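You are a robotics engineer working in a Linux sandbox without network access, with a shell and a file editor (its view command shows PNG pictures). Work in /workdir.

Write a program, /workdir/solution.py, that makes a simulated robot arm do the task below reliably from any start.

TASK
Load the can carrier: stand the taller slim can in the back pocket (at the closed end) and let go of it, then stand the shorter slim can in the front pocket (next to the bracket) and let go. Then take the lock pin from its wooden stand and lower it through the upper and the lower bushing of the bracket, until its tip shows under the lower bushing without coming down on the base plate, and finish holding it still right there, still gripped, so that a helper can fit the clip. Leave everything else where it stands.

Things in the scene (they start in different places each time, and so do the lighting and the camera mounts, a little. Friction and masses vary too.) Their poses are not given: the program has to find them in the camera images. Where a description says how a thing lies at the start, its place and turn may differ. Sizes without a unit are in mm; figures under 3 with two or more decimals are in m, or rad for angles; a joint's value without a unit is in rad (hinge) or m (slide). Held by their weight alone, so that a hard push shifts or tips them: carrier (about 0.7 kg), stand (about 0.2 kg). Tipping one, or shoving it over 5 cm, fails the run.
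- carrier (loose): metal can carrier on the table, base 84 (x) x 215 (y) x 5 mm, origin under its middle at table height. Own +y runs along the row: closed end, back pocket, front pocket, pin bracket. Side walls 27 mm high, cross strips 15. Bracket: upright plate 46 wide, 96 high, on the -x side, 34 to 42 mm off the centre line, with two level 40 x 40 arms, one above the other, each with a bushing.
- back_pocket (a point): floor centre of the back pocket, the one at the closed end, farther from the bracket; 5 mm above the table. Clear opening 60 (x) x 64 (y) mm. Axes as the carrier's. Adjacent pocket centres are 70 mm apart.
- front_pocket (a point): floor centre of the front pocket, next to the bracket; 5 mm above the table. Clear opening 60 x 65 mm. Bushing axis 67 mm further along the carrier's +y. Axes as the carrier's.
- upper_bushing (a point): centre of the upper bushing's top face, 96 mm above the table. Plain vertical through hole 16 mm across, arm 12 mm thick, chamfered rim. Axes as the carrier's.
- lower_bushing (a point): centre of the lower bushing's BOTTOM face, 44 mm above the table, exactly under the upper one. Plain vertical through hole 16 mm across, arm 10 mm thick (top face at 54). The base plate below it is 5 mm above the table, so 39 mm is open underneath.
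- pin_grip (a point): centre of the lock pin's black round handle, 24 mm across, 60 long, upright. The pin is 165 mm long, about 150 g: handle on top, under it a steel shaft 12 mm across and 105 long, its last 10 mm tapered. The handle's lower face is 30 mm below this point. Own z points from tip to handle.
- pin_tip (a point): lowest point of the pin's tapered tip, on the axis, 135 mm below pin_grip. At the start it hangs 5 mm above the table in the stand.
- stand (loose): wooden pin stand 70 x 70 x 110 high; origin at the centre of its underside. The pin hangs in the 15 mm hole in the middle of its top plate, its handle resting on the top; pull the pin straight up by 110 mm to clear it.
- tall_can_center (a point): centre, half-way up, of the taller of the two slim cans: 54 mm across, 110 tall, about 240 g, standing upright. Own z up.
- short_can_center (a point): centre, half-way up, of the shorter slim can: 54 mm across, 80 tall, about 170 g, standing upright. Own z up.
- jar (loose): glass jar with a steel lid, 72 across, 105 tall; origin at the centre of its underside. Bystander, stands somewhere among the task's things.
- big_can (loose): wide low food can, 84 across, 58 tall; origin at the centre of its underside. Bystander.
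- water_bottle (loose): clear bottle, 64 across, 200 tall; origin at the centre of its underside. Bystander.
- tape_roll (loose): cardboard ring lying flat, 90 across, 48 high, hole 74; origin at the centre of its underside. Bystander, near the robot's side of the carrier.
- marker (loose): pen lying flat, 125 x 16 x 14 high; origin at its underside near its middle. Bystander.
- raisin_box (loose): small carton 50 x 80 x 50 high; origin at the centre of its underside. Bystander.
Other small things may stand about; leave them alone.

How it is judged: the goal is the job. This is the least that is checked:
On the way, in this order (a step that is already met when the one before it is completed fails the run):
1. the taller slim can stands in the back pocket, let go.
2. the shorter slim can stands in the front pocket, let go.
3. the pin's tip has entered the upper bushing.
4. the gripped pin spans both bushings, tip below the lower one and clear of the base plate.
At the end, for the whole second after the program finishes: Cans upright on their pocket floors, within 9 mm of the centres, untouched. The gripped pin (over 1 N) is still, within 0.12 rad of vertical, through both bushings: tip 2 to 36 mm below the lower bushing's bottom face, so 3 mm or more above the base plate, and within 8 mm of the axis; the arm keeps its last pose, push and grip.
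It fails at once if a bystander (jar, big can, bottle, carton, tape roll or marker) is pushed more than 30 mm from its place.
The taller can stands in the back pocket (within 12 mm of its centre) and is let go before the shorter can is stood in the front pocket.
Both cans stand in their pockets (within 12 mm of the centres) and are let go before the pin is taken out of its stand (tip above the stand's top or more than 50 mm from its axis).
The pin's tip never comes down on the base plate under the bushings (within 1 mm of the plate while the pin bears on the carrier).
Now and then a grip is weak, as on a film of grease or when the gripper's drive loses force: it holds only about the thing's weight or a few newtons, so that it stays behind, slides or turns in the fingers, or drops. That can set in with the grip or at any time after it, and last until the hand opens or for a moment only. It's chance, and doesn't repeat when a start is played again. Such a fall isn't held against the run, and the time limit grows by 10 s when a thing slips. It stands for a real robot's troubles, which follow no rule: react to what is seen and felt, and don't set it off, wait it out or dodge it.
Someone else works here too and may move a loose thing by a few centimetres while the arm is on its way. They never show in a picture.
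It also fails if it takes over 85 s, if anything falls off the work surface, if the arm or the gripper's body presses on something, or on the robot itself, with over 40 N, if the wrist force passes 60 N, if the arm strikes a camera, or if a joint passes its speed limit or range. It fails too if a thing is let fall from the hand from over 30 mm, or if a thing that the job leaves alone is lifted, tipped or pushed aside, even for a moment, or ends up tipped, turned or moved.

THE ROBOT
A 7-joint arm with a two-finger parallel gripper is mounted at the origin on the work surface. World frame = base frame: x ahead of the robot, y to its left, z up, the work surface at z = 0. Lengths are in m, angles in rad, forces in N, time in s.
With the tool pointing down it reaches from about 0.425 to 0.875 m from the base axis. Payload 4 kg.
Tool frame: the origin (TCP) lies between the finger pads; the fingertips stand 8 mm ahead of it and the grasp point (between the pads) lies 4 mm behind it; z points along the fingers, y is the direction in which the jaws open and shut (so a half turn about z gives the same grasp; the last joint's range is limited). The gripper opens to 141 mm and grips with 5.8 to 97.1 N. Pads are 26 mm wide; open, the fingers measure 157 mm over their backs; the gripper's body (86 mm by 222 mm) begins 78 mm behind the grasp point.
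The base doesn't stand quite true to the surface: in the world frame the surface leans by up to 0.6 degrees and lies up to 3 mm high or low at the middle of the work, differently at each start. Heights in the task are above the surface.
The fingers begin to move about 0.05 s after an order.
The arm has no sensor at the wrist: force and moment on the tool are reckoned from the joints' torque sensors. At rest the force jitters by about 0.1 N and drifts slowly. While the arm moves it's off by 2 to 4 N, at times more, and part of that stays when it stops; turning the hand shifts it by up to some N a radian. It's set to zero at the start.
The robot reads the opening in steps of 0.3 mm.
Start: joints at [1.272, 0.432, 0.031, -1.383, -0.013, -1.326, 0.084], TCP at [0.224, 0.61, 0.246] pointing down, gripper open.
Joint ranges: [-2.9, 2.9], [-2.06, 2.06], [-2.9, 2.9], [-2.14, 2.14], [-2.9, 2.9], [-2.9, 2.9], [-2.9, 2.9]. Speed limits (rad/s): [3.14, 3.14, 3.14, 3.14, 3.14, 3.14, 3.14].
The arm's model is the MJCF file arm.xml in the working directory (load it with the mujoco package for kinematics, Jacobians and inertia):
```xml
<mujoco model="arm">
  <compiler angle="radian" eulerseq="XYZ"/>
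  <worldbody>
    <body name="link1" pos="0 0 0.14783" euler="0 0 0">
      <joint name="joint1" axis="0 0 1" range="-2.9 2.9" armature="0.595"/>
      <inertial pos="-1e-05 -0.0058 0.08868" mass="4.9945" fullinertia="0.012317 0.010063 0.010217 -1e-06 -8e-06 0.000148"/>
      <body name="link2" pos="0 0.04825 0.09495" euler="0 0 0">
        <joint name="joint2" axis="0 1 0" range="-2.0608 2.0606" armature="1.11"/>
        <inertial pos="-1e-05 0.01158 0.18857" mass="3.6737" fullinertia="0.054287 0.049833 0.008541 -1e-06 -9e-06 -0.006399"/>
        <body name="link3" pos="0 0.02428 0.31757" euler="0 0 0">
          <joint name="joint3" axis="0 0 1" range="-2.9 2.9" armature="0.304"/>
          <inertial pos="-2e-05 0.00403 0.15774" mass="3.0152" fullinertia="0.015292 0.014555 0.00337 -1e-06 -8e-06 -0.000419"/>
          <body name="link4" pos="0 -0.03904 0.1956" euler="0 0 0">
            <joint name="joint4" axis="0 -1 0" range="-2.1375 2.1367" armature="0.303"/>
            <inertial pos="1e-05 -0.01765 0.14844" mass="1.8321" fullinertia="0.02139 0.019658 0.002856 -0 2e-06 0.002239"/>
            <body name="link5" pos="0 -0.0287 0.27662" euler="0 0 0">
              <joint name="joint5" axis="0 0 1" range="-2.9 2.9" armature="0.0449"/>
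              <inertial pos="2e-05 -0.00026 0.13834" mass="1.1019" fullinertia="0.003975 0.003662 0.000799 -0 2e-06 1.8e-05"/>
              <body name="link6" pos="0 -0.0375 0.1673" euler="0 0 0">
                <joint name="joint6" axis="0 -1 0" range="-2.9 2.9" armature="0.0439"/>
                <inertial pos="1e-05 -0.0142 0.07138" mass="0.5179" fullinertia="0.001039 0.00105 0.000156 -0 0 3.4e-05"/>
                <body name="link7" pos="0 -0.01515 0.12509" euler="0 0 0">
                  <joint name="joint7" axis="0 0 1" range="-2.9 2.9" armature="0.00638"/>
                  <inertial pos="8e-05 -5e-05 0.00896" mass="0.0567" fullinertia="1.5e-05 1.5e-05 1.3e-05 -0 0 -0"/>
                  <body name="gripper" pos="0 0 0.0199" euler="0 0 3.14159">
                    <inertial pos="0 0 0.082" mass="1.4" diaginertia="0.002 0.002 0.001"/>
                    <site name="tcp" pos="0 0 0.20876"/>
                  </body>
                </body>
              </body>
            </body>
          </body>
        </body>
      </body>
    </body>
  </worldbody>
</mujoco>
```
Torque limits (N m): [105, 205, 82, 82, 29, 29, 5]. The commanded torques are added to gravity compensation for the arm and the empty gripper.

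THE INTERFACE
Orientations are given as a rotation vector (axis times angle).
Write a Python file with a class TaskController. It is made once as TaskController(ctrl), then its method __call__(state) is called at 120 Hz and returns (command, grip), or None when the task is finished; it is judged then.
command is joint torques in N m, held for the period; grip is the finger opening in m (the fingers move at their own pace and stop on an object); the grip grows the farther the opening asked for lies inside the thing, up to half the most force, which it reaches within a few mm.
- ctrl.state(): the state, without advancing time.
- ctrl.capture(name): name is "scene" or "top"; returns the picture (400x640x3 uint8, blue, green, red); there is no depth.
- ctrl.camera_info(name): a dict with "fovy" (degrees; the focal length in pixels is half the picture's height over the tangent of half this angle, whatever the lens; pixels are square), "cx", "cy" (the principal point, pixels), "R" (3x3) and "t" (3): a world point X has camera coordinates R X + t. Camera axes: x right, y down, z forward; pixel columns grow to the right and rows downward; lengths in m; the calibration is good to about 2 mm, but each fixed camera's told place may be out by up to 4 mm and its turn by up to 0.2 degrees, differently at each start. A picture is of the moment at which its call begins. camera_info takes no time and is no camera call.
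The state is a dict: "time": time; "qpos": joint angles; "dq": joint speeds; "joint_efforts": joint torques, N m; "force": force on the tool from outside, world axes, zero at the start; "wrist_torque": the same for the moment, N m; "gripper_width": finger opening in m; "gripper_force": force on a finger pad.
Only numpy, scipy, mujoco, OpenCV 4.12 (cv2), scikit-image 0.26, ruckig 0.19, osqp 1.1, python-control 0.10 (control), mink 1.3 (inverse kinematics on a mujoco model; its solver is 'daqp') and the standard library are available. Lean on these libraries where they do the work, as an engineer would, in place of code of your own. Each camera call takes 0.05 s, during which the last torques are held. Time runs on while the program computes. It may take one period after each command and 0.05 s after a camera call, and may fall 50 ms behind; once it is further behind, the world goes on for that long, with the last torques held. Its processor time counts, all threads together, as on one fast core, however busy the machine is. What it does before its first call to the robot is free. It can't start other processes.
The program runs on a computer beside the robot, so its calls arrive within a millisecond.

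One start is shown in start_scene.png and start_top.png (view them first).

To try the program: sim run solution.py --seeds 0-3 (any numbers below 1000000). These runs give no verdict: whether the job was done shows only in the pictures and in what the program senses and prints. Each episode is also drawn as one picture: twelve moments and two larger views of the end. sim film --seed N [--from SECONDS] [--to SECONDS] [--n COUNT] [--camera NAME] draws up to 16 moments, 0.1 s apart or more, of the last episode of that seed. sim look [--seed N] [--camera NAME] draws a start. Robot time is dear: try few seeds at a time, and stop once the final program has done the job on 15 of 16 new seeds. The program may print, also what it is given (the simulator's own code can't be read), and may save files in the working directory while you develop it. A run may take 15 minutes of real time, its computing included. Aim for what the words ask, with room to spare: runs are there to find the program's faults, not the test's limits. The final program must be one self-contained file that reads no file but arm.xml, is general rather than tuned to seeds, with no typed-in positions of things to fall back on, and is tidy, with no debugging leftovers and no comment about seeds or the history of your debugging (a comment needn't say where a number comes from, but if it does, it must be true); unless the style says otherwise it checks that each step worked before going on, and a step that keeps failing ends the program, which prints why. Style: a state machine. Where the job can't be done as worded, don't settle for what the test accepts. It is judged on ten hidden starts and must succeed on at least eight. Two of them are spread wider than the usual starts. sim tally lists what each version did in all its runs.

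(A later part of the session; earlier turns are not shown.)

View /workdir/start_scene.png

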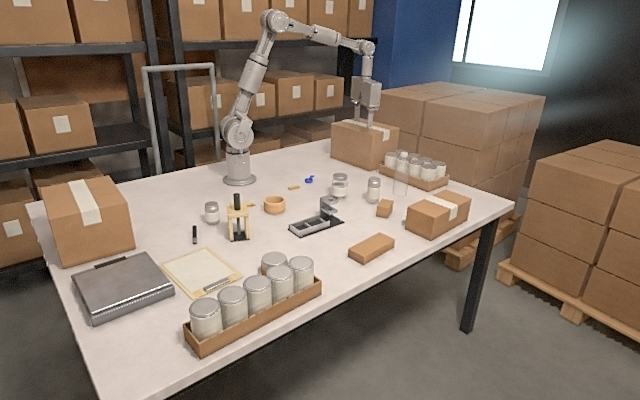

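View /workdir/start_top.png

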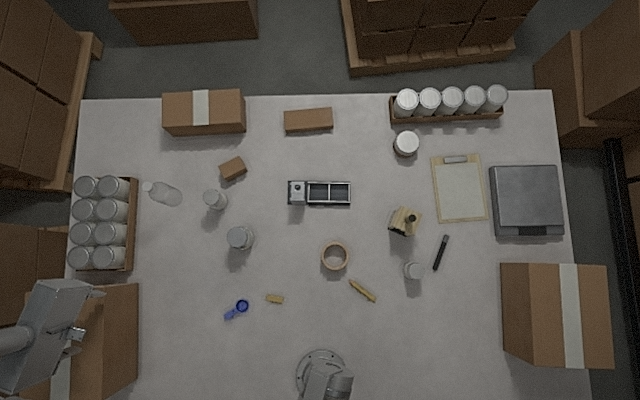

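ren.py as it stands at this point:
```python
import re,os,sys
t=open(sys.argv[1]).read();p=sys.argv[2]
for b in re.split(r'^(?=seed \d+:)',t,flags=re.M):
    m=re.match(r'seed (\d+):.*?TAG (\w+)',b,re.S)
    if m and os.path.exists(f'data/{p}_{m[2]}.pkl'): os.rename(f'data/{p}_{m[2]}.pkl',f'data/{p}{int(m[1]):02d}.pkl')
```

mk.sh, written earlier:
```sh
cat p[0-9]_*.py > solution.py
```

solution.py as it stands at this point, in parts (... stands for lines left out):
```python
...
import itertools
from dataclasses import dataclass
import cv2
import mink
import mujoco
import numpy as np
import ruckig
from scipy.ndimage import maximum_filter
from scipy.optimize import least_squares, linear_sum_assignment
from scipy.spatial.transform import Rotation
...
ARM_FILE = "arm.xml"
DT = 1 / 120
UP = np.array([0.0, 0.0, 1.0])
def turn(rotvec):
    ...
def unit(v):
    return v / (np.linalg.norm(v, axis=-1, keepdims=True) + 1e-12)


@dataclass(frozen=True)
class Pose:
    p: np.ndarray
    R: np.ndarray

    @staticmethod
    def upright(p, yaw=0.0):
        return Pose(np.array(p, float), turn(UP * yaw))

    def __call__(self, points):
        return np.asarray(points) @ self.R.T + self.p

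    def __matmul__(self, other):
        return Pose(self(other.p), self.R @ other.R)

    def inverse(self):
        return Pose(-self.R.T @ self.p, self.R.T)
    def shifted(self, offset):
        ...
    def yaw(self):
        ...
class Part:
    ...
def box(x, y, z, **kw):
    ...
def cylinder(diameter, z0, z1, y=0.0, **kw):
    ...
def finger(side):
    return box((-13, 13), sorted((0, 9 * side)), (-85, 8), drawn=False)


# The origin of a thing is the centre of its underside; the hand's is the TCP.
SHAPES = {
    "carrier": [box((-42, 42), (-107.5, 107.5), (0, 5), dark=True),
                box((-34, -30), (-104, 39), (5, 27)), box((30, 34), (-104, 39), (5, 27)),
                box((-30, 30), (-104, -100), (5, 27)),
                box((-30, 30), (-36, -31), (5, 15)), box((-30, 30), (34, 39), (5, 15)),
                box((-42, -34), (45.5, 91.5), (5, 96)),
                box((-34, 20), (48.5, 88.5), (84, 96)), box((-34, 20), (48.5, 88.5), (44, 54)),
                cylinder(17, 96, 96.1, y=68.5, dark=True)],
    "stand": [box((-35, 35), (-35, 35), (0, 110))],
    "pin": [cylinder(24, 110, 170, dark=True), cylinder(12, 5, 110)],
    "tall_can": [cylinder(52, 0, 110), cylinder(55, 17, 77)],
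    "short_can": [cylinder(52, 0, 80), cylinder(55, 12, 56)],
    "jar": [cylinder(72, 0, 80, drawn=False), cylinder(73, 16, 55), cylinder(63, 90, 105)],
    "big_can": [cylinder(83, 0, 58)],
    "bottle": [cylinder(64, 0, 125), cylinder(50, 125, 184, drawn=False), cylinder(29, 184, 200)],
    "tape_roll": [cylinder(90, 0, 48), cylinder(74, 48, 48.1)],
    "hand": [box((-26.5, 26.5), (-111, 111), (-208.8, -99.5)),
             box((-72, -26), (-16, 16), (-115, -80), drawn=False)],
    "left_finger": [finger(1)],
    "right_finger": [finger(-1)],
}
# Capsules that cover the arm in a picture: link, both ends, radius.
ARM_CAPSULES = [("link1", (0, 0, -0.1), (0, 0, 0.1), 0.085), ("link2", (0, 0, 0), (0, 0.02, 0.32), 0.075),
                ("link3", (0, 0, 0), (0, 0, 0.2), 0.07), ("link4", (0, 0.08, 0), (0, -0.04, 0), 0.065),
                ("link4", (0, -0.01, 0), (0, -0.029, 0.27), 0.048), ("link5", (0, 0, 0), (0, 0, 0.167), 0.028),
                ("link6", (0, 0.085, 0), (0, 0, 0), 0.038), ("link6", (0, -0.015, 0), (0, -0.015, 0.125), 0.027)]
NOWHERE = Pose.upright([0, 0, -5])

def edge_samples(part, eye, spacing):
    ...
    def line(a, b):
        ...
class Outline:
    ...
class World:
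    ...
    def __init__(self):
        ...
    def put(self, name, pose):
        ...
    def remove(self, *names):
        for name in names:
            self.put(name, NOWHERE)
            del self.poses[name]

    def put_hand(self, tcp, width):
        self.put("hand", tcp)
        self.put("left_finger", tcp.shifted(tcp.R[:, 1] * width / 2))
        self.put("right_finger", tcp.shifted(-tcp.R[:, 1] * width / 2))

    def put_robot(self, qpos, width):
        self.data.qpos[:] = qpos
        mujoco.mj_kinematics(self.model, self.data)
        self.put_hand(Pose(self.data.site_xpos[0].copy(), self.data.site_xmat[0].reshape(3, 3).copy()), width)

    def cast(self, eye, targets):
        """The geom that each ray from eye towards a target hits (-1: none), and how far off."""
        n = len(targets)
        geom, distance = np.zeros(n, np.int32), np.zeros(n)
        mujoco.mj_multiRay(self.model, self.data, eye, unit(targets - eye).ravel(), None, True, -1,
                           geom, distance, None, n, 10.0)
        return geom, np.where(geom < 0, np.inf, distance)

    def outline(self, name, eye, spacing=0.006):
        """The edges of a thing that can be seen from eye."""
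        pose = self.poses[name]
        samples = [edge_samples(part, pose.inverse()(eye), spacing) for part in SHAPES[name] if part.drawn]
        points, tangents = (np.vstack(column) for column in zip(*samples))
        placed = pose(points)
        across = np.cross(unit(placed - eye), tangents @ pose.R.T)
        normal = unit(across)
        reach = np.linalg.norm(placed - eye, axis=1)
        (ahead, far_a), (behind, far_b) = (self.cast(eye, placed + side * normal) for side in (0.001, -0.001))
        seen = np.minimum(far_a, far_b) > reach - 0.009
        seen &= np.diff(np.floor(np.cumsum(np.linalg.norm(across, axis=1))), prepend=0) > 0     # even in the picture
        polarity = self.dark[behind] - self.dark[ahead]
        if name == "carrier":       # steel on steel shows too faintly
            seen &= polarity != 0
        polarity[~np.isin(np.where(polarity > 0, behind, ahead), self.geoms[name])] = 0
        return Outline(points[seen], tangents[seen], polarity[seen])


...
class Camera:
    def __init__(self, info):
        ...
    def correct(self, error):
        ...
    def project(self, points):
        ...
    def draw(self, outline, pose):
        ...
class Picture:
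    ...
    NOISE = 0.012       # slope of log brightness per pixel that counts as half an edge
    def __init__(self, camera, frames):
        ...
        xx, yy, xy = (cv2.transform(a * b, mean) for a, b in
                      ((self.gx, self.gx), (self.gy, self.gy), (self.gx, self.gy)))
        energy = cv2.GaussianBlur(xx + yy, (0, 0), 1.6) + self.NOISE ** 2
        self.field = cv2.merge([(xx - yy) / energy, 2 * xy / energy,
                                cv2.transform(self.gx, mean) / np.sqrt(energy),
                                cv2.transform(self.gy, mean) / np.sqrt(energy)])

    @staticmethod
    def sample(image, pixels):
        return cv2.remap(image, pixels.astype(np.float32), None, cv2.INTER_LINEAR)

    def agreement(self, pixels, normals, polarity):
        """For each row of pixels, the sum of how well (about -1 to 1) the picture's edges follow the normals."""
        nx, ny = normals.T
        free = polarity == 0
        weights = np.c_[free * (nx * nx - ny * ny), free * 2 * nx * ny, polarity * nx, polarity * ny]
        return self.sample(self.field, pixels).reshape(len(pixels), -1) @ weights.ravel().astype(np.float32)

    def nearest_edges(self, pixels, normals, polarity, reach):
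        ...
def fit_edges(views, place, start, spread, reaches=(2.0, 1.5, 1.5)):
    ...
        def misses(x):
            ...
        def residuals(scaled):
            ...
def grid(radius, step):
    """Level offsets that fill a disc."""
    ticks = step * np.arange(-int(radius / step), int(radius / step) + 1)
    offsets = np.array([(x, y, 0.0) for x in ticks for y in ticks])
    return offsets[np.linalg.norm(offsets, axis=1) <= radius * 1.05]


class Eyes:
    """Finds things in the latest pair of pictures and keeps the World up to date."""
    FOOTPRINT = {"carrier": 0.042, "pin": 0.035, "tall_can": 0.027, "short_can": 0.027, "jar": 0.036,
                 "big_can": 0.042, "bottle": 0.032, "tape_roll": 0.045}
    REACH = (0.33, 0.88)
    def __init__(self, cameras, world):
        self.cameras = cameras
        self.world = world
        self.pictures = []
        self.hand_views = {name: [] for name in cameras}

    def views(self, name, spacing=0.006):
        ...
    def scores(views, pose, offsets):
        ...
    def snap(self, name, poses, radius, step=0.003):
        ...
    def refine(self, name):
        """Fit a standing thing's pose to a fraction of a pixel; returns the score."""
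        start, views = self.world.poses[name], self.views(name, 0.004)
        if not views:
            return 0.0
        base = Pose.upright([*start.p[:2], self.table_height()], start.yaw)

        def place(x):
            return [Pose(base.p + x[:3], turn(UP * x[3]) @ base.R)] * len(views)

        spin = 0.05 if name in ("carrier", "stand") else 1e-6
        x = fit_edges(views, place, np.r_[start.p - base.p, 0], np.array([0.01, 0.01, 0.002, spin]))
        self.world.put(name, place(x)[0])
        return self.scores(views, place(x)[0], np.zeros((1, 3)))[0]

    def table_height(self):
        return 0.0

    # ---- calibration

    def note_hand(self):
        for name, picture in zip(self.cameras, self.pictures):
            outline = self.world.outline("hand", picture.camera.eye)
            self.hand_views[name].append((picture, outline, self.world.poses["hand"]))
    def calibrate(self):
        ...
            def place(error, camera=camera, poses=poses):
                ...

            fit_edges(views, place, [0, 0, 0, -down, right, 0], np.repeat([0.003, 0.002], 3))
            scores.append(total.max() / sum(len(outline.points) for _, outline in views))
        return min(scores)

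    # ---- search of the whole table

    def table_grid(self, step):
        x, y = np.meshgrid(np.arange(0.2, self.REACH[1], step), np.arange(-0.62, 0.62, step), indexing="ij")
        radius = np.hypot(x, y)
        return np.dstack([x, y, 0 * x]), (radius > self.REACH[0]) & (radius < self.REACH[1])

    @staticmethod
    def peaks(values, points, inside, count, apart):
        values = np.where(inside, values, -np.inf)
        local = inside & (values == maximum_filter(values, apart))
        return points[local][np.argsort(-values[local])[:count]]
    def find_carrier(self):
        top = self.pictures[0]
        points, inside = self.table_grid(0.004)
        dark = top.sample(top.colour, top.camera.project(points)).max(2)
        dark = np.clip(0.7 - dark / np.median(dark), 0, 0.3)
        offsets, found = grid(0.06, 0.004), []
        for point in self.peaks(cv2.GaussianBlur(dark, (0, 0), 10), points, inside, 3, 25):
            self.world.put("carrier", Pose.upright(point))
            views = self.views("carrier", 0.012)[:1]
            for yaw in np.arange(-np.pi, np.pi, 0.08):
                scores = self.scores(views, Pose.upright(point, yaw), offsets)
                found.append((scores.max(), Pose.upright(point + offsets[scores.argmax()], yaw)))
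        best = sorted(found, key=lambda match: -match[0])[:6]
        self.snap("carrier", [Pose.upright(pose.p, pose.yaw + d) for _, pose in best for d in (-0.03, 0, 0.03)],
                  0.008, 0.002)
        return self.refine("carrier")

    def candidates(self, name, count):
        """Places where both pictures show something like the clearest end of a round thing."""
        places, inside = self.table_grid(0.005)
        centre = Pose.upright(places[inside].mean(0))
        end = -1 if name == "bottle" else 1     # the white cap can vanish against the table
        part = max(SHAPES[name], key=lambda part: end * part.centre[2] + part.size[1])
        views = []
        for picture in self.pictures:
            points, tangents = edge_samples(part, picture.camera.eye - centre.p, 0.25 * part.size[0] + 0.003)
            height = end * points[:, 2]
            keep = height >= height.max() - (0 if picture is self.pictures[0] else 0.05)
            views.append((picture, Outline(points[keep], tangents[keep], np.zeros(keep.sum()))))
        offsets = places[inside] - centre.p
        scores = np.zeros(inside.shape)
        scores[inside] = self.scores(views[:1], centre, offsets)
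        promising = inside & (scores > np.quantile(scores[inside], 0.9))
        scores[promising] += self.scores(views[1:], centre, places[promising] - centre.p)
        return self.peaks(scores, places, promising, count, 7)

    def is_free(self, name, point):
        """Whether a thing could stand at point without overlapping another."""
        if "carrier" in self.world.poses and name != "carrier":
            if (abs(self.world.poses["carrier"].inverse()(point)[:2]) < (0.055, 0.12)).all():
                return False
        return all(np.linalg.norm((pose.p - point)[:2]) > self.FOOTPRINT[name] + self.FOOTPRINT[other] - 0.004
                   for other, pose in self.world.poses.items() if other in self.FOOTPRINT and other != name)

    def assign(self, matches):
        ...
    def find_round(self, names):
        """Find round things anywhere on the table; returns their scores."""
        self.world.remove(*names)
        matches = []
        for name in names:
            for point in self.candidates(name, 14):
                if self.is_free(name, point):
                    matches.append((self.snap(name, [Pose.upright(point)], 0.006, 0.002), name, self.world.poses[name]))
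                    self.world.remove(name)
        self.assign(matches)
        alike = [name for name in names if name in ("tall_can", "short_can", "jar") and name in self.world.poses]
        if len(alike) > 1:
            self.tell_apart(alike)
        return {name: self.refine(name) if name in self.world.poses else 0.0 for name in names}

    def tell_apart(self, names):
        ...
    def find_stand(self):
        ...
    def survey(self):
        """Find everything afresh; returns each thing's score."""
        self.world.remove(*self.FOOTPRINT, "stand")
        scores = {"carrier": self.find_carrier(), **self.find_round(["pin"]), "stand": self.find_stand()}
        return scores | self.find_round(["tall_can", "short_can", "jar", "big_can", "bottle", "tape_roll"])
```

```bash
cd /workdir; python - <<'E'
t=open('p1_world.py').read()
t=t.replace('''    "left_finger"''','''    "hand_envelope": [box((-43, 43), (-111, 111), (-209, -82)), box((-75, -26), (-18, 18), (-115, -76))],
    "left_finger"''')
t=t.replace('''            del self.poses[name]
''','''            self.poses.pop(name, None)
''').replace("            self.put(name, NOWHERE)\n","            self.put(name, NOWHERE)\n")
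t=t.replace('''    def cast(self''','''    def clearance(self, movers, ignore=(), limit=0.05):
        """The least distance from the movers to the things on the table."""
        fixed = [geom for name in THINGS if name in self.poses and name not in (*movers, *ignore)
                 for geom in self.geoms[name]]
        return min(mujoco.mj_geomDistance(self.model, self.data, a, b, limit, None)
                   for name in movers for a in self.geoms[name] for b in fixed)

    def hand_clearance(self, tcp, width, target):
        self.put_hand(tcp, width)
        self.put("hand_envelope", tcp)
        distance = self.clearance(["hand_envelope", "left_finger", "right_finger"], [target])
        self.remove("hand_envelope")
        return distance

    def cast(self''')
t=t.replace("# Capsules that cover",'''THINGS = [name for name in SHAPES if "hand" not in name and "finger" not in name]
# Capsules that cover''')
open('p1_world.py','w').write(t)

t=open('p3_eyes.py').read()
t=t.replace("REACH = (0.33, 0.88)","REACH = (0.33, 0.88)            # where the job's things are sought, from the base axis\n    BYSTANDER_REACH = (0.25, 0.99)\n    FOUND = 0.45                    # least score of a believable match")
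t=t.replace('''    def table_grid(self, step):
        x, y = np.meshgrid(np.arange(0.2, self.REACH[1], step), np.arange(-0.62, 0.62, step), indexing="ij")
        radius = np.hypot(x, y)
        return np.dstack([x, y, 0 * x]), (radius > self.REACH[0]) & (radius < self.REACH[1])
''','''    def table_grid(self, name, step):
        near, far = self.BYSTANDER_REACH if name in ("big_can", "bottle", "tape_roll") else self.REACH
        x, y = np.meshgrid(np.arange(0.2, 0.87, step), np.arange(-0.6, 0.6, step), indexing="ij")
        radius = np.hypot(x, y)
        return np.dstack([x, y, 0 * x]), (radius > near) & (radius < far)
''')
t=t.replace("self.table_grid(0.004)",'self.table_grid("carrier", 0.004)').replace("self.table_grid(0.005)","self.table_grid(name, 0.005)")
t=t.replace('''    def table_height(self):
        return 0.0

''','''    def share_seen(self, name):
        """How much of a thing the top camera sees, compared with the robot away."""
        eye = self.cameras["top"].eye
        return len(self.world.outline(name, eye).points) / max(1, len(self.world.outline(name, eye, robot=False).points))

    def follow(self, name, radius=0.055):
        """Find a standing thing again near where it was.  Returns whether it is believed found;
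        if not, its pose stays."""
        old = self.world.poses[name]
        turns = np.arange(-0.3, 0.31, 0.05) if name == "carrier" else [0.0]
        views, offsets = self.views(name, 0.009), grid(radius, 0.003)
        found = []
        for angle in turns:
            scores = self.scores(views, Pose.upright(old.p, old.yaw + angle), offsets)
            scores -= 0.15 * np.minimum(1, np.linalg.norm(offsets, axis=1) / 0.015)     # most things stay put
            found.append((scores.max(), Pose.upright(old.p + offsets[scores.argmax()], old.yaw + angle)))
        self.world.put(name, max(found, key=lambda match: match[0])[1])
        if name == "pin" and "stand" in self.world.poses:
            self.world.put("stand", Pose(self.world.poses["pin"].p, self.world.poses["stand"].R))
        self.score = self.refine(name)
        if self.score < self.FOUND:
            self.world.put(name, old)
        return self.score >= self.FOUND

    def find_in_hand(self, name, tcp, expected):
        """The pose of a held thing in the tool frame.  Between flat pads it can only slide and
        swivel about the jaws' axis; the expected pose stands unless another is clearly better."""
        def held(x):
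            return Pose(np.array([x[0], 0, x[1]]), turn([0, x[2], 0])) @ expected

        self.world.put(name, tcp @ expected)
        views = self.views(name, 0.005)
        slides = np.array([(x, 0, z) for x in np.arange(-0.008, 0.0081, 0.002) for z in np.arange(-0.02, 0.05, 0.002)])
        unchanged = self.scores(views, tcp @ expected, slides[np.linalg.norm(slides, axis=1) < 0.003] @ tcp.R.T).max()
        found = []
        for swivel in np.arange(-0.4, 0.41, 0.025):
            scores = self.scores(views, tcp @ held([0, 0, swivel]), slides @ tcp.R.T)
            found.append((scores.max(), [*slides[scores.argmax(), ::2], swivel]))
        score, x = max(found)
        self.dbg = (unchanged, score, x, fit_edges(views, lambda x: [tcp @ held(x)] * len(views), [0,0,0], np.array([0.002, 0.002, 0.02])))
        if score < max(unchanged + 0.2, self.FOUND):
            return expected
        return held(fit_edges(views, lambda x: [tcp @ held(x)] * len(views), x, np.array([0.01, 0.03, 0.2])))

''')
t=t.replace("self.table_height()]","self.table_height]").replace("        self.pictures = []\n","        self.pictures = []\n        self.table_height = 0.0\n")
t=t.replace('''        return self.refine("carrier")
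''','''        score = self.refine("carrier")
        self.table_height = self.world.poses["carrier"].p[2]
        return score
''')
t=t.replace('''    def candidates(self, name, count):
        """Places where both pictures show something like the clearest end of a round thing."""''','''    def candidates(self, name, end, count=14):
        """Places where both pictures show something like the upper (1) or lower (-1) end of a round thing."""''')
t=t.replace('''        end = -1 if name == "bottle" else 1     # the white cap can vanish against the table
''','')
t=t.replace('''            for point in self.candidates(name, 14):
''','''            ends = (1, -1) if name == "bottle" else (1,)    # its white cap can vanish against the table
            for point in np.vstack([self.candidates(name, end) for end in ends]):
''')
t=t.replace('''        return scores | self.find_round(["tall_can", "short_can", "jar", "big_can", "bottle", "tape_roll"])''','''        scores |= self.find_round(["tall_can", "short_can", "jar", "big_can", "tape_roll"])
        self.T = self.table
        return scores | self.find_round(["bottle"])''')
t=t.replace('''        eye = self.cameras["top"].eye
        return len(self.world.outline(name, eye).points) / max(1, len(self.world.outline(name, eye, robot=False).points))
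''','''        eye = self.cameras["top"].eye
        hits, _ = self.world.cast(eye, self.world.poses[name](self.world.surface_points(name)))
        return np.isin(hits, self.world.geoms[name]).mean()
''').replace("How much of a thing the top camera sees, compared with the robot away.","How much of a thing the top camera sees.")
open('p3_eyes.py','w').write(t)
t=open('p1_world.py').read()
t=t.replace('''    def outline(self''','''    @staticmethod
    def surface_points(name):
        """Points spread just inside a thing's edges."""
        return np.vstack([0.9 * (edge_samples(part, part.centre + [1, 0, 0], 0.02)[0] - part.centre) + part.centre
                          for part in SHAPES[name]])

    def outline(self''')
open('p1_world.py','w').write(t)
E
sed -i 's/E.table\[2\]/E.T[2]/' sv.py
cat > p4_arm.py <<'E'
# ------------------------------------------------------------------ arm

def hand_down(position, yaw):
    return Pose(np.array(position, float), turn(UP * yaw) @ np.diag([1.0, -1.0, -1.0]))


class Arm:
    """Joint servo that follows a goal pose of the TCP.

    The gears have play, with angles read on the link side and speeds on the motor side.  The servo
    estimates the play and works on the motor angle, which keeps it from hunting."""
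    STIFFNESS = np.array([2500, 4500, 1250, 1500, 200, 200, 25.0])
    DAMPING = np.array([44, 80, 22, 22, 3.2, 3.2, 0.4])
    DRY_FRICTION = np.array([1.7, 8.5, 1.8, 2.9, 0.6, 0.55, 0.12])
    VISCOUS_FRICTION = np.array([1.1, 3.6, 1.5, 2.8, 0.5, 0.7, 0.43])
    HAS_PLAY = np.array([1, 0, 1, 0, 1, 1, 0])      # gravity keeps joints 2 and 4 on one flank
    TORQUE_LIMIT = np.array([105, 205, 82, 82, 29, 29, 5.0])
    SPEED_LIMIT = 2.2

    def __init__(self, state):
        self.model = mujoco.MjModel.from_xml_path(ARM_FILE)
        self.model.opt.gravity[:] = 0
        self.data = mujoco.MjData(self.model)
        self.reference = mink.Configuration(self.model, state["qpos"])
        self.reach = mink.FrameTask("tcp", "site", position_cost=1.0, orientation_cost=0.5)
        self.elbow_up = mink.PostureTask(self.model, cost=[0, 0, 0.02, 0, 0, 0, 0], gain=0.005)
        self.elbow_up.set_target(np.zeros(7))
        self.limits = [mink.ConfigurationLimit(self.model),
                       mink.VelocityLimit(self.model, {f"joint{i + 1}": self.SPEED_LIMIT for i in range(7)})]
        self.state = state
        self.speed, self.link_speed, self.play, self.integral = np.zeros((4, 7))
        self.force = np.zeros(3)
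        self.payload = 0.0
        self.resting = True
        self.sense(state)
        self.goal = self.tcp

    def sense(self, state):
        elapsed = state["time"] - self.state["time"]
        if elapsed > 0:
            self.link_speed = (state["qpos"] - self.state["qpos"]) / elapsed
            slip = (state["dq"] + self.state["dq"]) / 2 - self.link_speed
            self.play = self.HAS_PLAY * np.clip(self.play * (1 - 6 * DT) + slip * DT, -0.007, 0.007)
            self.force += 0.3 * (state["force"] - self.force)
        self.state = state
        self.data.qpos[:], self.data.qvel[:] = state["qpos"], self.speed
        mujoco.mj_forward(self.model, self.data)
        self.tcp = Pose(self.data.site_xpos[0].copy(), self.data.site_xmat[0].reshape(3, 3).copy())

    def step_towards(self, configuration, pose, period):
        self.reach.set_target(mink.SE3.from_rotation_and_translation(mink.SO3.from_matrix(pose.R), pose.p))
        speed = mink.solve_ik(configuration, [self.reach, self.elbow_up], period, "daqp",
                              damping=1e-5, limits=self.limits)
        configuration.integrate_inplace(speed, period)
        return speed

    def joints_for(self, *poses):
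        """The joint angles after passing through the poses, or None if one is out of reach."""
        configuration = mink.Configuration(self.model, self.reference.q)
        for pose in poses:
            for _ in range(14):
                self.step_towards(configuration, pose, 0.15)
            if np.linalg.norm(self.reach.compute_error(configuration)) > 0.002:
                return None
        return configuration.q

    def torque(self):
        jacobian = np.zeros((3, 7))
        mujoco.mj_jacSite(self.model, self.data, jacobian, None, 0)
        load = jacobian[2] * 9.81 * self.payload
        if self.resting:        # friction holds the arm, so this torque is safe to leave on for long
            return load
        error = self.reference.q - self.state["qpos"] - self.play
        next_speed = self.step_towards(self.reference, self.goal, DT)
        acceleration = np.clip((next_speed - self.speed) / DT, -20, 20)
        speed = (next_speed + self.speed) / 2
        inertial, link_damping = np.zeros((2, 7))
        lag = self.speed - self.link_speed
        mujoco.mj_mulM(self.model, self.data, inertial, acceleration)
        mujoco.mj_mulM(self.model, self.data, link_damping, lag)
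        self.speed = next_speed
        self.integral = np.clip(self.integral + 2 * self.STIFFNESS * error * DT, -self.DRY_FRICTION, self.DRY_FRICTION)
        torque = (load + inertial + self.data.qfrc_bias + self.integral
                  + self.STIFFNESS * error + self.DAMPING * (speed - self.state["dq"])
                  + 25 * (link_damping - self.model.dof_armature * lag)
                  + self.VISCOUS_FRICTION * speed + 0.7 * self.DRY_FRICTION * np.tanh(speed / 0.01))
        return np.clip(torque, -self.TORQUE_LIMIT, self.TORQUE_LIMIT)

    def move(self, target, speed=0.5, acceleration=1.2, stop=None):
        """Go straight to a pose.  Brakes as soon as stop() is true, and returns whether that happened."""
        start = self.goal
        rotvec = Rotation.from_matrix(target.R @ start.R.T).as_rotvec()
        length = max(np.linalg.norm(target.p - start.p), 0.3 * np.linalg.norm(rotvec), 1e-6)
        generator, plan, step = ruckig.Ruckig(1, DT), ruckig.InputParameter(1), ruckig.OutputParameter(1)
        plan.target_position = [length]
        plan.max_velocity, plan.max_acceleration, plan.max_jerk = [speed], [acceleration], [8 * acceleration]
        self.resting, stopped = False, False
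        while True:
            if not stopped and stop and stop():
                stopped = True
                plan.control_interface = ruckig.ControlInterface.Velocity
                plan.max_acceleration, plan.max_jerk = [3.0], [80.0]
            working = generator.update(plan, step) == ruckig.Result.Working
            step.pass_to_input(plan)
            share = step.new_position[0] / length
            self.goal = Pose(start.p + share * (target.p - start.p), turn(share * rotvec) @ start.R)
            yield
            if not working:
                return stopped

    def wait(self, seconds):
        self.resting = False
        for _ in range(round(seconds / DT)):
            yield

    def settle(self):
        """Wait, for a limited time, until the TCP is still at its goal."""
        self.resting, calm = False, 0
        for _ in range(round(0.7 / DT)):
            near = np.linalg.norm(self.tcp.p - self.goal.p) < 0.0012
            calm = calm + 1 if near and abs(self.link_speed[:6]).max() < 0.02 else 0
            if calm > 6:
                return
            yield

    def rest(self):
        """Leave the arm to its friction, so that the program can take pictures and think."""
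        yield from self.settle()
        self.resting = True
        self.speed = np.zeros(7)
        yield


E
cat > p5_task.py <<'E'
# ------------------------------------------------------------------ the job

@dataclass(frozen=True)
class Item:
    name: str
    width: float            # where it is gripped
    grip_height: float      # of the TCP above the thing's origin
    mass: float
    seat: tuple             # where its origin belongs, in the carrier's frame


ITEMS = [Item("tall_can", 0.054, 0.078, 0.24, (0, -0.0685, 0.005)),
         Item("short_can", 0.054, 0.060, 0.17, (0, 0.0015, 0.005)),
         Item("pin", 0.024, 0.136, 0.15, (0, 0.0685, 0.021))]      # tip 18 mm below the lower bushing
HOVER = 0.235           # TCP height at which the empty hand clears everything
CARRY = 0.135           # least height of a carried thing's origin
OPENING = 0.030         # added to a thing's width for the approach
CONTACT = 5.5           # change of force that counts as a touch
MOST_TRIES = 4
# Sideways corrections (carrier frame) tried in turn when a thing lands on the rim of its seat.
NUDGES = np.array([(0, 0), (0, 0), (3, 0), (-3, 0), (0, 4), (0, -4), (5, 4), (-5, -4), (5, -4), (-5, 4)]) / 1000


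class GiveUp(Exception):
    pass


class TaskController:
    """Each state is a generator that yields once per control period and returns the next state."""

    def __init__(self, ctrl):
        self.world = World()
        self.ctrl = ctrl
        self.eyes = Eyes({name: Camera(ctrl.camera_info(name)) for name in ("top", "scene")}, self.world)
        self.arm = Arm(ctrl.state())
        self.grip = 0.09
        self.todo = list(ITEMS)
        self.held = None        # the gripped thing's pose in the tool frame
        self.misses = 0         # landings on the rim of the current seat
        self.failures = {}
        self.machine = self.run()

    def __call__(self, state):
        self.arm.sense(state)
        resting = self.arm.resting
        try:
            next(self.machine)
        except StopIteration:
            return None
        if resting:     # time has passed over pictures and plans
            self.arm.sense(self.ctrl.state())
        return self.arm.torque(), self.grip

    def run(self):
        state = self.calibrate
        try:
            while state:
                self.say(state.__name__)
                state = yield from state()
            self.say("done: the pin is held through both bushings")
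        except GiveUp as reason:
            self.say(f"giving up: {reason}")

    # ---- helpers

    @property
    def item(self):
        return self.todo[0]

    def say(self, text):
        print(f"{self.arm.state['time']:5.1f} s  {self.item.name}: {text}")

    def failed(self, reason, limit=MOST_TRIES):
        """Count a failed check; the same one failing too often ends the program."""
        key = self.item.name, reason
        self.failures[key] = self.failures.get(key, 0) + 1
        self.say(reason)
        if self.failures[key] >= limit:
            raise GiveUp(f"{reason}, {limit} times")

    def look(self, frames=2):
        yield from self.arm.rest()
        self.eyes.pictures = [Picture(camera, [self.ctrl.capture(name) for _ in range(frames)])
                              for name, camera in self.eyes.cameras.items()]
        self.arm.sense(self.ctrl.state())
        self.show_robot(self.arm.state["qpos"])

    def show_robot(self, qpos):
        self.world.put_robot(qpos, self.arm.state["gripper_width"])
        if self.held:
            self.world.put(self.item.name, self.world.poses["hand"] @ self.held)

    def lost_grip(self):
        return self.held is not None and self.arm.state["gripper_width"] < self.item.width - 0.006

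    def touch_guard(self, threshold=CONTACT):
        """A test for a push from below or from the side, compared with now."""
        before = self.arm.force.copy()

        def touched():
            change = self.arm.force - before
            return change[2] > threshold or np.linalg.norm(change) > 2.5 * threshold or self.lost_grip()
        return touched

    def rise(self, height, **limits):
        goal = self.arm.goal
        if goal.p[2] < height - 0.001:
            return (yield from self.arm.move(goal.shifted(UP * (height - goal.p[2])), **limits))

    def open_to(self, width):
        self.grip = width
        for _ in range(round(1.2 / DT)):
            if abs(self.arm.state["gripper_width"] - width) < 0.002:
                return
            yield from self.arm.wait(DT)

    def best_hand_pose(self, position, width, preferred_yaw):
        """The hand pointing down at position, turned to keep clear of the other things."""
        bearing, now = np.arctan2(position[1], position[0]), self.arm.goal.yaw

        def merit(yaw):
            room = self.world.hand_clearance(hand_down(position, yaw), width, self.item.name)
            return min(room, 0.025) - 0.005 * abs(np.sin(yaw - preferred_yaw)) - 0.0005 * abs(yaw - now)

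        yaws = [yaw for yaw in preferred_yaw + np.arange(-48, 49) * np.pi / 24
                if abs(yaw - bearing) < 2.3 and abs(yaw - now) < 2.8]
        pose = hand_down(position, max(yaws, key=merit))
        room = self.world.hand_clearance(pose, width, self.item.name)
        self.show_robot(self.arm.state["qpos"])
        return pose, room

    def vantage(self, pose, name):
        """The pose nearest to the given one from which the robot doesn't hide a thing from the top camera."""
        outward = unit(pose.p * [1, 1, 0])
        left, options = np.cross(UP, outward), []
        for aside, out in [(0, 0), (0.04, 0), (0.04, 0.04), (0.08, 0), (0.08, 0.04), (-0.08, 0.04), (0.12, 0),
                           (-0.12, 0), (0.16, 0), (-0.16, 0), (0.2, 0), (-0.2, 0)]:
            option = pose.shifted(aside * left + out * outward)
            qpos = self.arm.joints_for(option)
            if qpos is not None and np.hypot(*option.p[:2]) < max(0.8, np.hypot(*pose.p[:2]) + 0.01):
                self.show_robot(qpos)
                options.append((min(self.eyes.share_seen(name), 0.85) - 0.8 * np.hypot(aside, out), option))
        self.show_robot(self.arm.state["qpos"])
        if not options:
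            raise GiveUp(f"the {name} is out of reach")
        return max(options, key=lambda option: option[0])[1]

    def carry_height(self, *route):
        """The lowest TCP height at which the held thing passes well clear of everything along a route."""
        hang = -(self.arm.goal.R @ self.held.p)[2]
        points = np.vstack([np.linspace(a.p, b.p, 16) for a, b in zip(route, route[1:])])
        height = CARRY + self.eyes.table_height
        for point in points:
            while True:
                self.world.put(self.item.name, Pose.upright([*point[:2], height]))
                if self.world.clearance([self.item.name]) > 0.018:
                    break
                height += 0.01
        self.show_robot(self.arm.state["qpos"])
        return height + hang

    def follow_neighbours(self, point):
        """Keep up with the things near point, which someone may have moved."""
        for name in ("carrier", "pin", "jar", "bottle", "big_can", "tall_can", "short_can"):
            pose = self.world.poses.get(name)
            if (pose and name != self.item.name and np.linalg.norm((pose.p - point)[:2]) < 0.2
                    and self.eyes.share_seen(name) > 0.6):
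                self.eyes.follow(name, 0.045)

    def grasp_pose(self):
        spot = self.world.poses[self.item.name].p
        return self.best_hand_pose(spot + UP * self.item.grip_height, self.item.width + OPENING,
                                   np.arctan2(spot[1], spot[0]))

    def seat(self):
        return self.world.poses["carrier"](np.add(self.item.seat, [*NUDGES[self.misses], 0]))

    def seated_pose(self):
        """The TCP pose that stands the held thing upright in its seat."""
        seat = self.seat()
        if self.item.name == "pin":     # jaws towards the scene camera, which then sees any swivel
            towards = self.eyes.cameras["scene"].eye - seat
            yaw = np.arctan2(towards[1], towards[0]) + np.pi / 2
        else:                           # jaws across the row
            yaw = self.world.poses["carrier"].yaw + np.pi / 2
        level, _ = self.best_hand_pose(seat + UP * np.linalg.norm(self.held.p), self.item.width + 0.016, yaw)
        axis = self.held.R[:, 2]
        R = level.R @ turn([0, np.arctan2(axis[0], -axis[2]), 0])
        return Pose(seat - R @ self.held.p, R)

    @staticmethod
    def at_height(pose, height):
        return pose.shifted(UP * (height - pose.p[2]))

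    # ---- states

    def calibrate(self):
        """Photograph the table while the arm is out of the way, then show the hand to both cameras."""
        yield from self.look(frames=3)
        first_pictures, first_qpos = self.eyes.pictures, self.arm.state["qpos"]
        self.parking = self.arm.goal.shifted(0.02 * UP)
        yield from self.arm.move(self.parking)
        for bearing, radius in ((0.48, 0.54), (0.0, 0.68), (-0.48, 0.54)):
            position = radius * np.cos(bearing), radius * np.sin(bearing), HOVER
            yield from self.arm.move(hand_down(position, bearing), 0.6, 1.6)
            yield from self.look(frames=1)
            self.eyes.note_hand()
        if self.eyes.calibrate() < Eyes.FOUND:
            raise GiveUp("the cameras don't show the hand where the joints put it")
        self.eyes.pictures = first_pictures
        self.show_robot(first_qpos)
        return self.after_survey(self.eyes.survey())

    def after_survey(self, scores):
        missing = [name for name in ("carrier", *(item.name for item in self.todo)) if scores[name] < Eyes.FOUND]
        if missing:
            self.failed(f"can't find {', '.join(missing)}", limit=3)
            return self.survey
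        return self.approach

    def survey(self):
        """Get out of the way and search the whole table again."""
        yield from self.rise(HOVER)
        yield from self.arm.move(self.parking, 0.6, 1.6)
        yield from self.look(frames=3)
        return self.after_survey(self.eyes.survey())

    def approach(self):
        """Go near the thing and see where it is now."""
        name = self.item.name
        self.grip = self.item.width + OPENING
        yield from self.rise(HOVER)
        yield from self.arm.rest()
        yield from self.arm.move(self.vantage(self.at_height(self.grasp_pose()[0], HOVER), name), 0.6, 1.6)
        yield from self.look()
        before = self.world.poses[name].p
        if not self.eyes.follow(name):
            self.failed("not seen where it stood")
            return self.survey
        self.say(f"DBG {self.eyes.score:.2f} moved {(self.world.poses[name].p-before)*1e3} seen {self.eyes.share_seen(name):.2f}")
        if self.eyes.share_seen(name) < 0.6 and np.linalg.norm(self.world.poses[name].p - before) > 0.008:
            self.failed("moved out of the top camera's sight")
            return self.approach
        self.follow_neighbours(self.world.poses[name].p)
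        return self.grasp

    def grasp(self):
        name = self.item.name
        grasp, room = self.grasp_pose()
        self.say(f"DBG room {room*1e3:.0f}")
        thing = self.world.poses[name]
        yield from self.arm.move(self.at_height(grasp, HOVER))
        top = thing.p[2] + max(part.centre[2] + part.size[-1] for part in SHAPES[name])
        yield from self.arm.move(self.at_height(grasp, top + 0.025), stop=self.touch_guard(12))
        yield from self.look(frames=1)
        if self.eyes.has_moved(name):
            self.failed("moved while the hand came down")
            return self.approach
        if (yield from self.arm.move(grasp, 0.1, 0.6, stop=self.touch_guard(7))):
            self.failed("the hand touched something on the way down")
            return self.approach
        yield from self.arm.settle()
        self.grip = self.item.width - 0.012
        for _ in range(round(1.0 / DT)):
            if self.arm.state["gripper_force"] > 20:
                break
            yield from self.arm.wait(DT)
        yield from self.arm.wait(0.15)
        if abs(self.arm.state["gripper_width"] - self.item.width) > 0.004:
            self.failed("the fingers didn't close on it")
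            yield from self.open_to(self.item.width + OPENING)
            return self.approach
        held = self.arm.tcp.inverse() @ Pose(thing.p, hand_down(thing.p, self.arm.tcp.yaw).R @ np.diag([1, -1, -1]))
        self.held = Pose(held.p * [1, 0, 1], np.diag([1.0, -1.0, -1.0]))    # the jaws centre it
        self.say(f"DBG held {held.p*1e3} w {self.arm.state['gripper_width']:.4f} f {self.arm.state['gripper_force']:.1f}")
        self.arm.payload = self.item.mass
        self.misses = 0
        return self.carry

    def carry(self):
        """Lift the thing and take it to where both it and the carrier can be seen."""
        yield from self.arm.rest()
        seated = self.seated_pose()
        height = self.carry_height(self.arm.goal, seated)
        vantage = self.vantage(self.at_height(seated, height), "carrier")
        height = self.carry_height(self.arm.goal, vantage, seated)
        if not (yield from self.rise(height, speed=0.2, acceleration=0.7, stop=self.lost_grip)):
            yield from self.arm.move(self.at_height(vantage, self.arm.goal.p[2]), 0.45, 0.9, stop=self.lost_grip)
        return self.recover if self.lost_grip() else self.aim

    def aim(self):
        """See where the carrier is now and how the thing sits in the hand."""
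        yield from self.look()
        if self.lost_grip():
            return self.recover
        before = self.world.poses["carrier"]
        if not self.eyes.follow("carrier"):
            self.failed("the carrier isn't seen")
            return self.carry
        c = self.world.poses["carrier"]
        self.say(f"DBG carrier {self.eyes.score:.2f} moved {(c.p-before.p)*1e3} {c.yaw-before.yaw:.3f} seen {self.eyes.share_seen('carrier'):.2f}")
        self.held = self.eyes.find_in_hand(self.item.name, self.arm.tcp, self.held)
        self.say(f"DBG inhand {np.round(np.hstack(self.eyes.dbg), 4)}")
        return self.lower

    def lower(self):
        """Bring the thing over its seat and let it down until it is home or touches."""
        is_pin = self.item.name == "pin"
        seated = self.seated_pose()
        rim = 0.07 if is_pin else 0.022     # how far above home it would land on the rim
        yield from self.rise(self.carry_height(self.arm.goal, seated))
        yield from self.arm.move(self.at_height(seated, self.arm.goal.p[2]), 0.3, 0.8, stop=self.lost_grip)
        touched = yield from self.arm.move(seated.shifted(UP * (rim + 0.014)), 0.2, 0.8, stop=self.touch_guard(8))
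        if not touched:
            yield from self.look(frames=1)
            if self.eyes.has_moved("carrier"):
                self.failed("the carrier moved while the hand came down")
                return self.carry
            guard = self.touch_guard()
            touched = yield from self.arm.move(seated.shifted(UP * (0.0 if is_pin else -0.007)),
                                               0.035 if is_pin else 0.028, 0.3, stop=guard)
        if self.lost_grip():
            return self.recover
        short = self.arm.tcp.p[2] - seated.p[2]
        self.say(f"DBG touched {touched} short {short*1e3:.1f} F {self.arm.force} table {self.eyes.table_height*1e3:.1f}")
        if short < 0.006:
            return self.hold if is_pin else self.release
        self.failed("stopped above its seat", limit=len(NUDGES))
        self.misses += 1
        return self.carry

    def release(self):
        yield from self.arm.move(self.arm.goal.shifted(UP * 0.0007), 0.02)
        self.world.put(self.item.name, Pose.upright(self.seat()))
        self.held, self.arm.payload = None, 0.0
        yield from self.open_to(self.item.width + 0.016)
        yield from self.rise(self.arm.goal.p[2] + 0.05, speed=0.25)
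        yield from self.rise(HOVER)
        return self.check_can

    def check_can(self):
        """See that the can stands in its pocket."""
        name = self.item.name
        yield from self.arm.rest()
        yield from self.arm.move(self.vantage(hand_down(self.arm.goal.p, self.arm.goal.yaw), name), 0.6, 1.6)
        yield from self.look()
        if self.eyes.share_seen("carrier") > 0.4:
            self.eyes.follow("carrier", 0.02)
        seat = self.world.poses["carrier"](self.item.seat)
        self.world.put(name, Pose.upright(seat))
        if not self.eyes.follow(name, 0.02):
            self.failed("not seen in its pocket")
            return self.survey
        miss = self.world.poses["carrier"].inverse()(self.world.poses[name].p) - self.item.seat
        self.say(f"DBG in pocket {miss*1e3} {self.eyes.score:.2f}")
        if np.hypot(*miss[:2]) > 0.008 or miss[2] > 0.007:
            self.failed("not standing on its pocket's floor")
            return self.approach
        self.todo.pop(0)
        return self.approach

    def hold(self):
        """See that the pin is still where it should be in the hand, and finish."""
        yield from self.look()
        if self.lost_grip():
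            return self.recover
        self.held = self.eyes.find_in_hand("pin", self.arm.tcp, self.held)
        self.say(f"DBG inhand {np.round(np.hstack(self.eyes.dbg), 4)}")
        yield from self.arm.wait(0.3)
        return None

    def recover(self):
        self.failed("slipped out of the fingers")
        self.held, self.arm.payload = None, 0.0
        self.grip = self.item.width + OPENING
        yield from self.arm.wait(0.5)
        return self.survey
E
python - <<'E'
t=open('p3_eyes.py').read()
t=t.replace('''    def find_in_hand''','''    def has_moved(self, name):
        """Whether what little may show of a thing matches clearly better somewhere else."""
        offsets = grid(0.045, 0.003)
        scores = self.scores(self.views(name), self.world.poses[name], offsets)
        here = scores[np.linalg.norm(offsets, axis=1) < 0.005].max()
        print("DBG has_moved", round(here, 2), round(scores.max(), 2), offsets[scores.argmax()])
        return scores.max() > max(here + 0.25, self.FOUND)

    def find_in_hand''')
t=t.replace("        base = Pose.upright([*start.p[:2], self.table_height], start.yaw)\n","        base = Pose.upright([*start.p[:2], self.floor_under(name, start.p)], start.yaw)\n")
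t=t.replace('''    def share_seen''','''    def on_carrier(self, point):
        return "carrier" in self.world.poses and (abs(self.world.poses["carrier"].inverse()(point)[:2]) < (0.05, 0.115)).all()

    def floor_under(self, name, point):
        return self.table_height + (0.005 if name.endswith("can") and self.on_carrier(point) else 0.0)

    def share_seen''')
t=t.replace('''        if "carrier" in self.world.poses and name != "carrier":
            if (abs(self.world.poses["carrier"].inverse()(point)[:2]) < (0.055, 0.12)).all():
                return False
''','''        if self.on_carrier(point):
            return False
''')
open('p3_eyes.py','w').write(t)
E
cat > dbg_tail.py <<'E'

import pickle as _pk
np.set_printoptions(precision=1, suppress=True, linewidth=200)
_Base = TaskController
class TaskController(_Base):
    def __init__(s, ctrl):
        s.L=[]; s.looks=[]
        class C:
            def __getattr__(_, k): return getattr(ctrl, k)
            def capture(_, n):
                im = ctrl.capture(n); s.looks.append((n, s.arm.state['time'], s.arm.state['qpos'], s.arm.state['gripper_width'], im, dict(s.world.poses) and {k:(v.p,v.R) for k,v in s.world.poses.items()})); return im
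        super().__init__(C())
        s.tag='%08x'%(int(abs(ctrl.camera_info('top')['t'][0])*1e9)); print('TAG',s.tag); s.last=0
    def dump(s):
        _pk.dump(dict(log=s.L,looks=s.looks,info={n:s.ctrl.camera_info(n) for n in ('top','scene')},err={n:c.error for n,c in s.eyes.cameras.items()},th=s.eyes.table_height),open('data/r_%s.pkl'%s.tag,'wb'))
    def __call__(s, st):
        r=super().__call__(st)
        s.L.append((st['time'],*s.arm.tcp.p,*s.arm.goal.p,*st['force'],st['gripper_width'],st['gripper_force'],*st['wrist_torque']))
        if r is None or (s.arm.resting and st['time']>s.last+20): s.last=st['time']; s.dump()
        return r
E
cat > go.sh <<'E'
sh mk.sh; cat solution.py dbg_tail.py > dev.py; sim run dev.py --seeds $1 > o.log; python ren.py o.log r; cat o.log >> all.log
E
sed -i 's/{np.round(np.hstack(self.eyes.dbg), 4)}/{np.hstack(self.eyes.dbg)*[100,100,1e3,1e3,1e3,1e3,1e3,1e3]}/' p5_task.py
sh mk.sh; python sv.py 0 36 | cut -c1-130 | awk '{print $1,$2,$16,$17,$18,$19,$20}' | paste - - - ; sh go.sh 3; cat o.log
```

```text
0 2.02s 0.95 bottl 0.82 tape_ 1.09	1 2.05s 1.16 bottl 0.82 tape_ 1.23	2 2.01s 0.82 bottl 0.84 tape_ 1.20
3 1.85s 0.91 bottl 0.95 tape_ 1.21	4 1.99s 0.89 bottl 0.76 tape_ 1.21	5 1.88s 0.93 bottl 0.85 tape_ 1.29
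6 2.12s 1.20 bottl 0.71 tape_ 1.16	7 1.85s 0.57 bottl 0.81 tape_ 1.21	8 1.96s 0.78 bottl 0.59 tape_ 1.19
9 1.99s 0.89 bottl 0.83 tape_ 1.18	10 2.01s 1.06 bottl 0.76 tape_ 1.26	11 1.77s 0.91 bottl 0.85 tape_ 1.01
12 1.79s 0.66 bottl 0.75 tape_ 1.27	13 1.87s 0.96 bottl 0.95 tape_ 1.31	14 1.80s 0.81 bottl 0.98 tape_ 1.14
15 1.89s 0.74 bottl 0.77 tape_ 1.23	16 1.98s 0.81 bottl 0.89 tape_ 1.11	17 1.84s 0.62 bottl 0.77 tape_ 1.21
18 1.82s 0.99 bottl 0.53 tape_ 1.12	19 1.85s 0.65 bottl 0.69 tape_ 1.23	20 1.81s 0.88 bottl 0.93 tape_ 1.03
21 1.74s 0.83 bottl 0.81 tape_ 1.23	22 1.92s 0.70 bottl 0.83 tape_ 1.28	23 1.75s 0.99 bottl 0.97 tape_ 1.29
24 1.84s 0.89 bottl 0.82 tape_ 1.20	25 1.74s 0.65 bottl 0.84 tape_ 1.35	26 1.90s 0.89 bottl 0.74 tape_ 0.93
27 1.79s 0.89 bottl 0.87 tape_ 1.25	28 1.91s 0.86 bottl 0.83 tape_ 1.27	29 1.94s 0.77 bottl 0.81 tape_ 1.21
30 1.89s 0.82 bottl 0.67 tape_ 1.12	31 2.02s 0.93 bottl 0.47 tape_ 1.17	32 1.94s 0.97 bottl 0.85 tape_ 1.22
33 1.91s 1.17 bottl 0.76 tape_ 1.11	34 1.93s 0.75 bottl 0.86 tape_ 1.24	35 2.05s 0.94 bottl 0.80 tape_ 1.14
margins [0.25     		
seed 3: ran (49.53 s, 2.58 s of it while the program computed)
  peaks (forces smoothed over 0.04 s; joint_speed as a share of its limit): {'wrist_N': 14.21, 'joint_speed': 0.73}; upsets: ['tall_can was moved 25 mm at 1.4 s']
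  printed:
    TAG 0069dcd3
      0.0 s  tall_can: calibrate
      5.7 s  tall_can: approach
      9.2 s  tall_can: DBG 0.93 moved [-12.3  21.2  -0.2] seen 0.89
      9.2 s  tall_can: grasp
      9.2 s  tall_can: DBG room 50
    DBG has_moved 0.85 0.85 [0. 0. 0.]
     11.9 s  tall_can: DBG held [-0.3  0.1 78.4] w 0.0530 f 48.5
     11.9 s  tall_can: carry
     15.2 s  tall_can: aim
     15.4 s  tall_can: DBG carrier 1.05 moved [ 0. -0. -0.] 0.003 seen 0.90
     15.4 s  tall_can: DBG inhand [93.3 99.7  0.  -0.  50.   0.4  0.2  9.5]
     15.4 s  tall_can: lower
    DBG has_moved 1.1 1.1 [0. 0. 0.]
     18.9 s  tall_can: DBG touched True short -1.0 F [ 0.3  2.1 11.6] table -1.8
     18.9 s  tall_can: release
     20.6 s  tall_can: check_can
     21.5 s  tall_can: DBG in pocket [ 0.8 -0.3  0.6] 0.73
     21.5 s  short_can: approach
     23.7 s  short_can: DBG 1.01 moved [ 0.8 -0.5  0.4] seen 0.35
     23.7 s  short_can: grasp
     23.7 s  short_can: DBG room 49
    DBG has_moved 0.91 0.91 [0. 0. 0.]
     26.7 s  short_can: DBG held [-0.3 -0.6 60.4] w 0.0527 f 48.5
     26.7 s  short_can: carry
     29.3 s  short_can: aim
     29.6 s  short_can: DBG carrier 1.05 moved [-0.2 -0.6 -0. ] -0.006 seen 0.90
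     29.6 s  short_can: DBG inhand [ 51.9  54.1  -2.   -0.  -50.   -1.5  -0.1  -6. ]
     29.6 s  short_can: lower
    DBG has_moved 0.97 0.97 [0. 0. 0.]
     33.2 s  short_can: DBG touched True short -0.2 F [-0.7 -0.8  9.2] table -1.8
     33.2 s  short_can: release
     34.9 s  short_can: check_can
     36.0 s  short_can: DBG in pocket [-1.7  3.5 -2.5] 0.90
     36.0 s  pin: approach
     37.7 s  pin: DBG 1.04 moved [-2.6 -2.  -0.7] seen 0.72
     37.7 s  pin: grasp
     37.7 s  pin: DBG room 17
    DBG has_moved 0.94 0.94 [0. 0. 0.]
     40.4 s  pin: DBG held [ -0.4  -0.1 136.4] w 0.0231 f 48.6
     40.4 s  pin: carry
     42.6 s  pin: aim
     43.3 s  pin: DBG carrier 1.03 moved [-0.1  0.3 -0.1] 0.003 seen 0.88
     43.3 s  pin: DBG inhand [127.3 131.2   0.   -2.   25.    0.7  -1.    3.1]
     43.3 s  pin: lower
    DBG has_moved 0.99 0.99 [0. 0. 0.]
     47.5 s  pin: DBG touched False short 0.4 F [-0.3 -1.6 -2. ] table -1.8
     47.5 s  pin: hold
     47.8 s  pin: DBG inhand [ 38.7  50.8  -4.   42.  400.    0.5  -0.8   4.5]
     48.1 s  pin: done: the pin is held through both bushings
seed 3 drawn, picture: /workdir/pics/film_73_3.png
1 run
```

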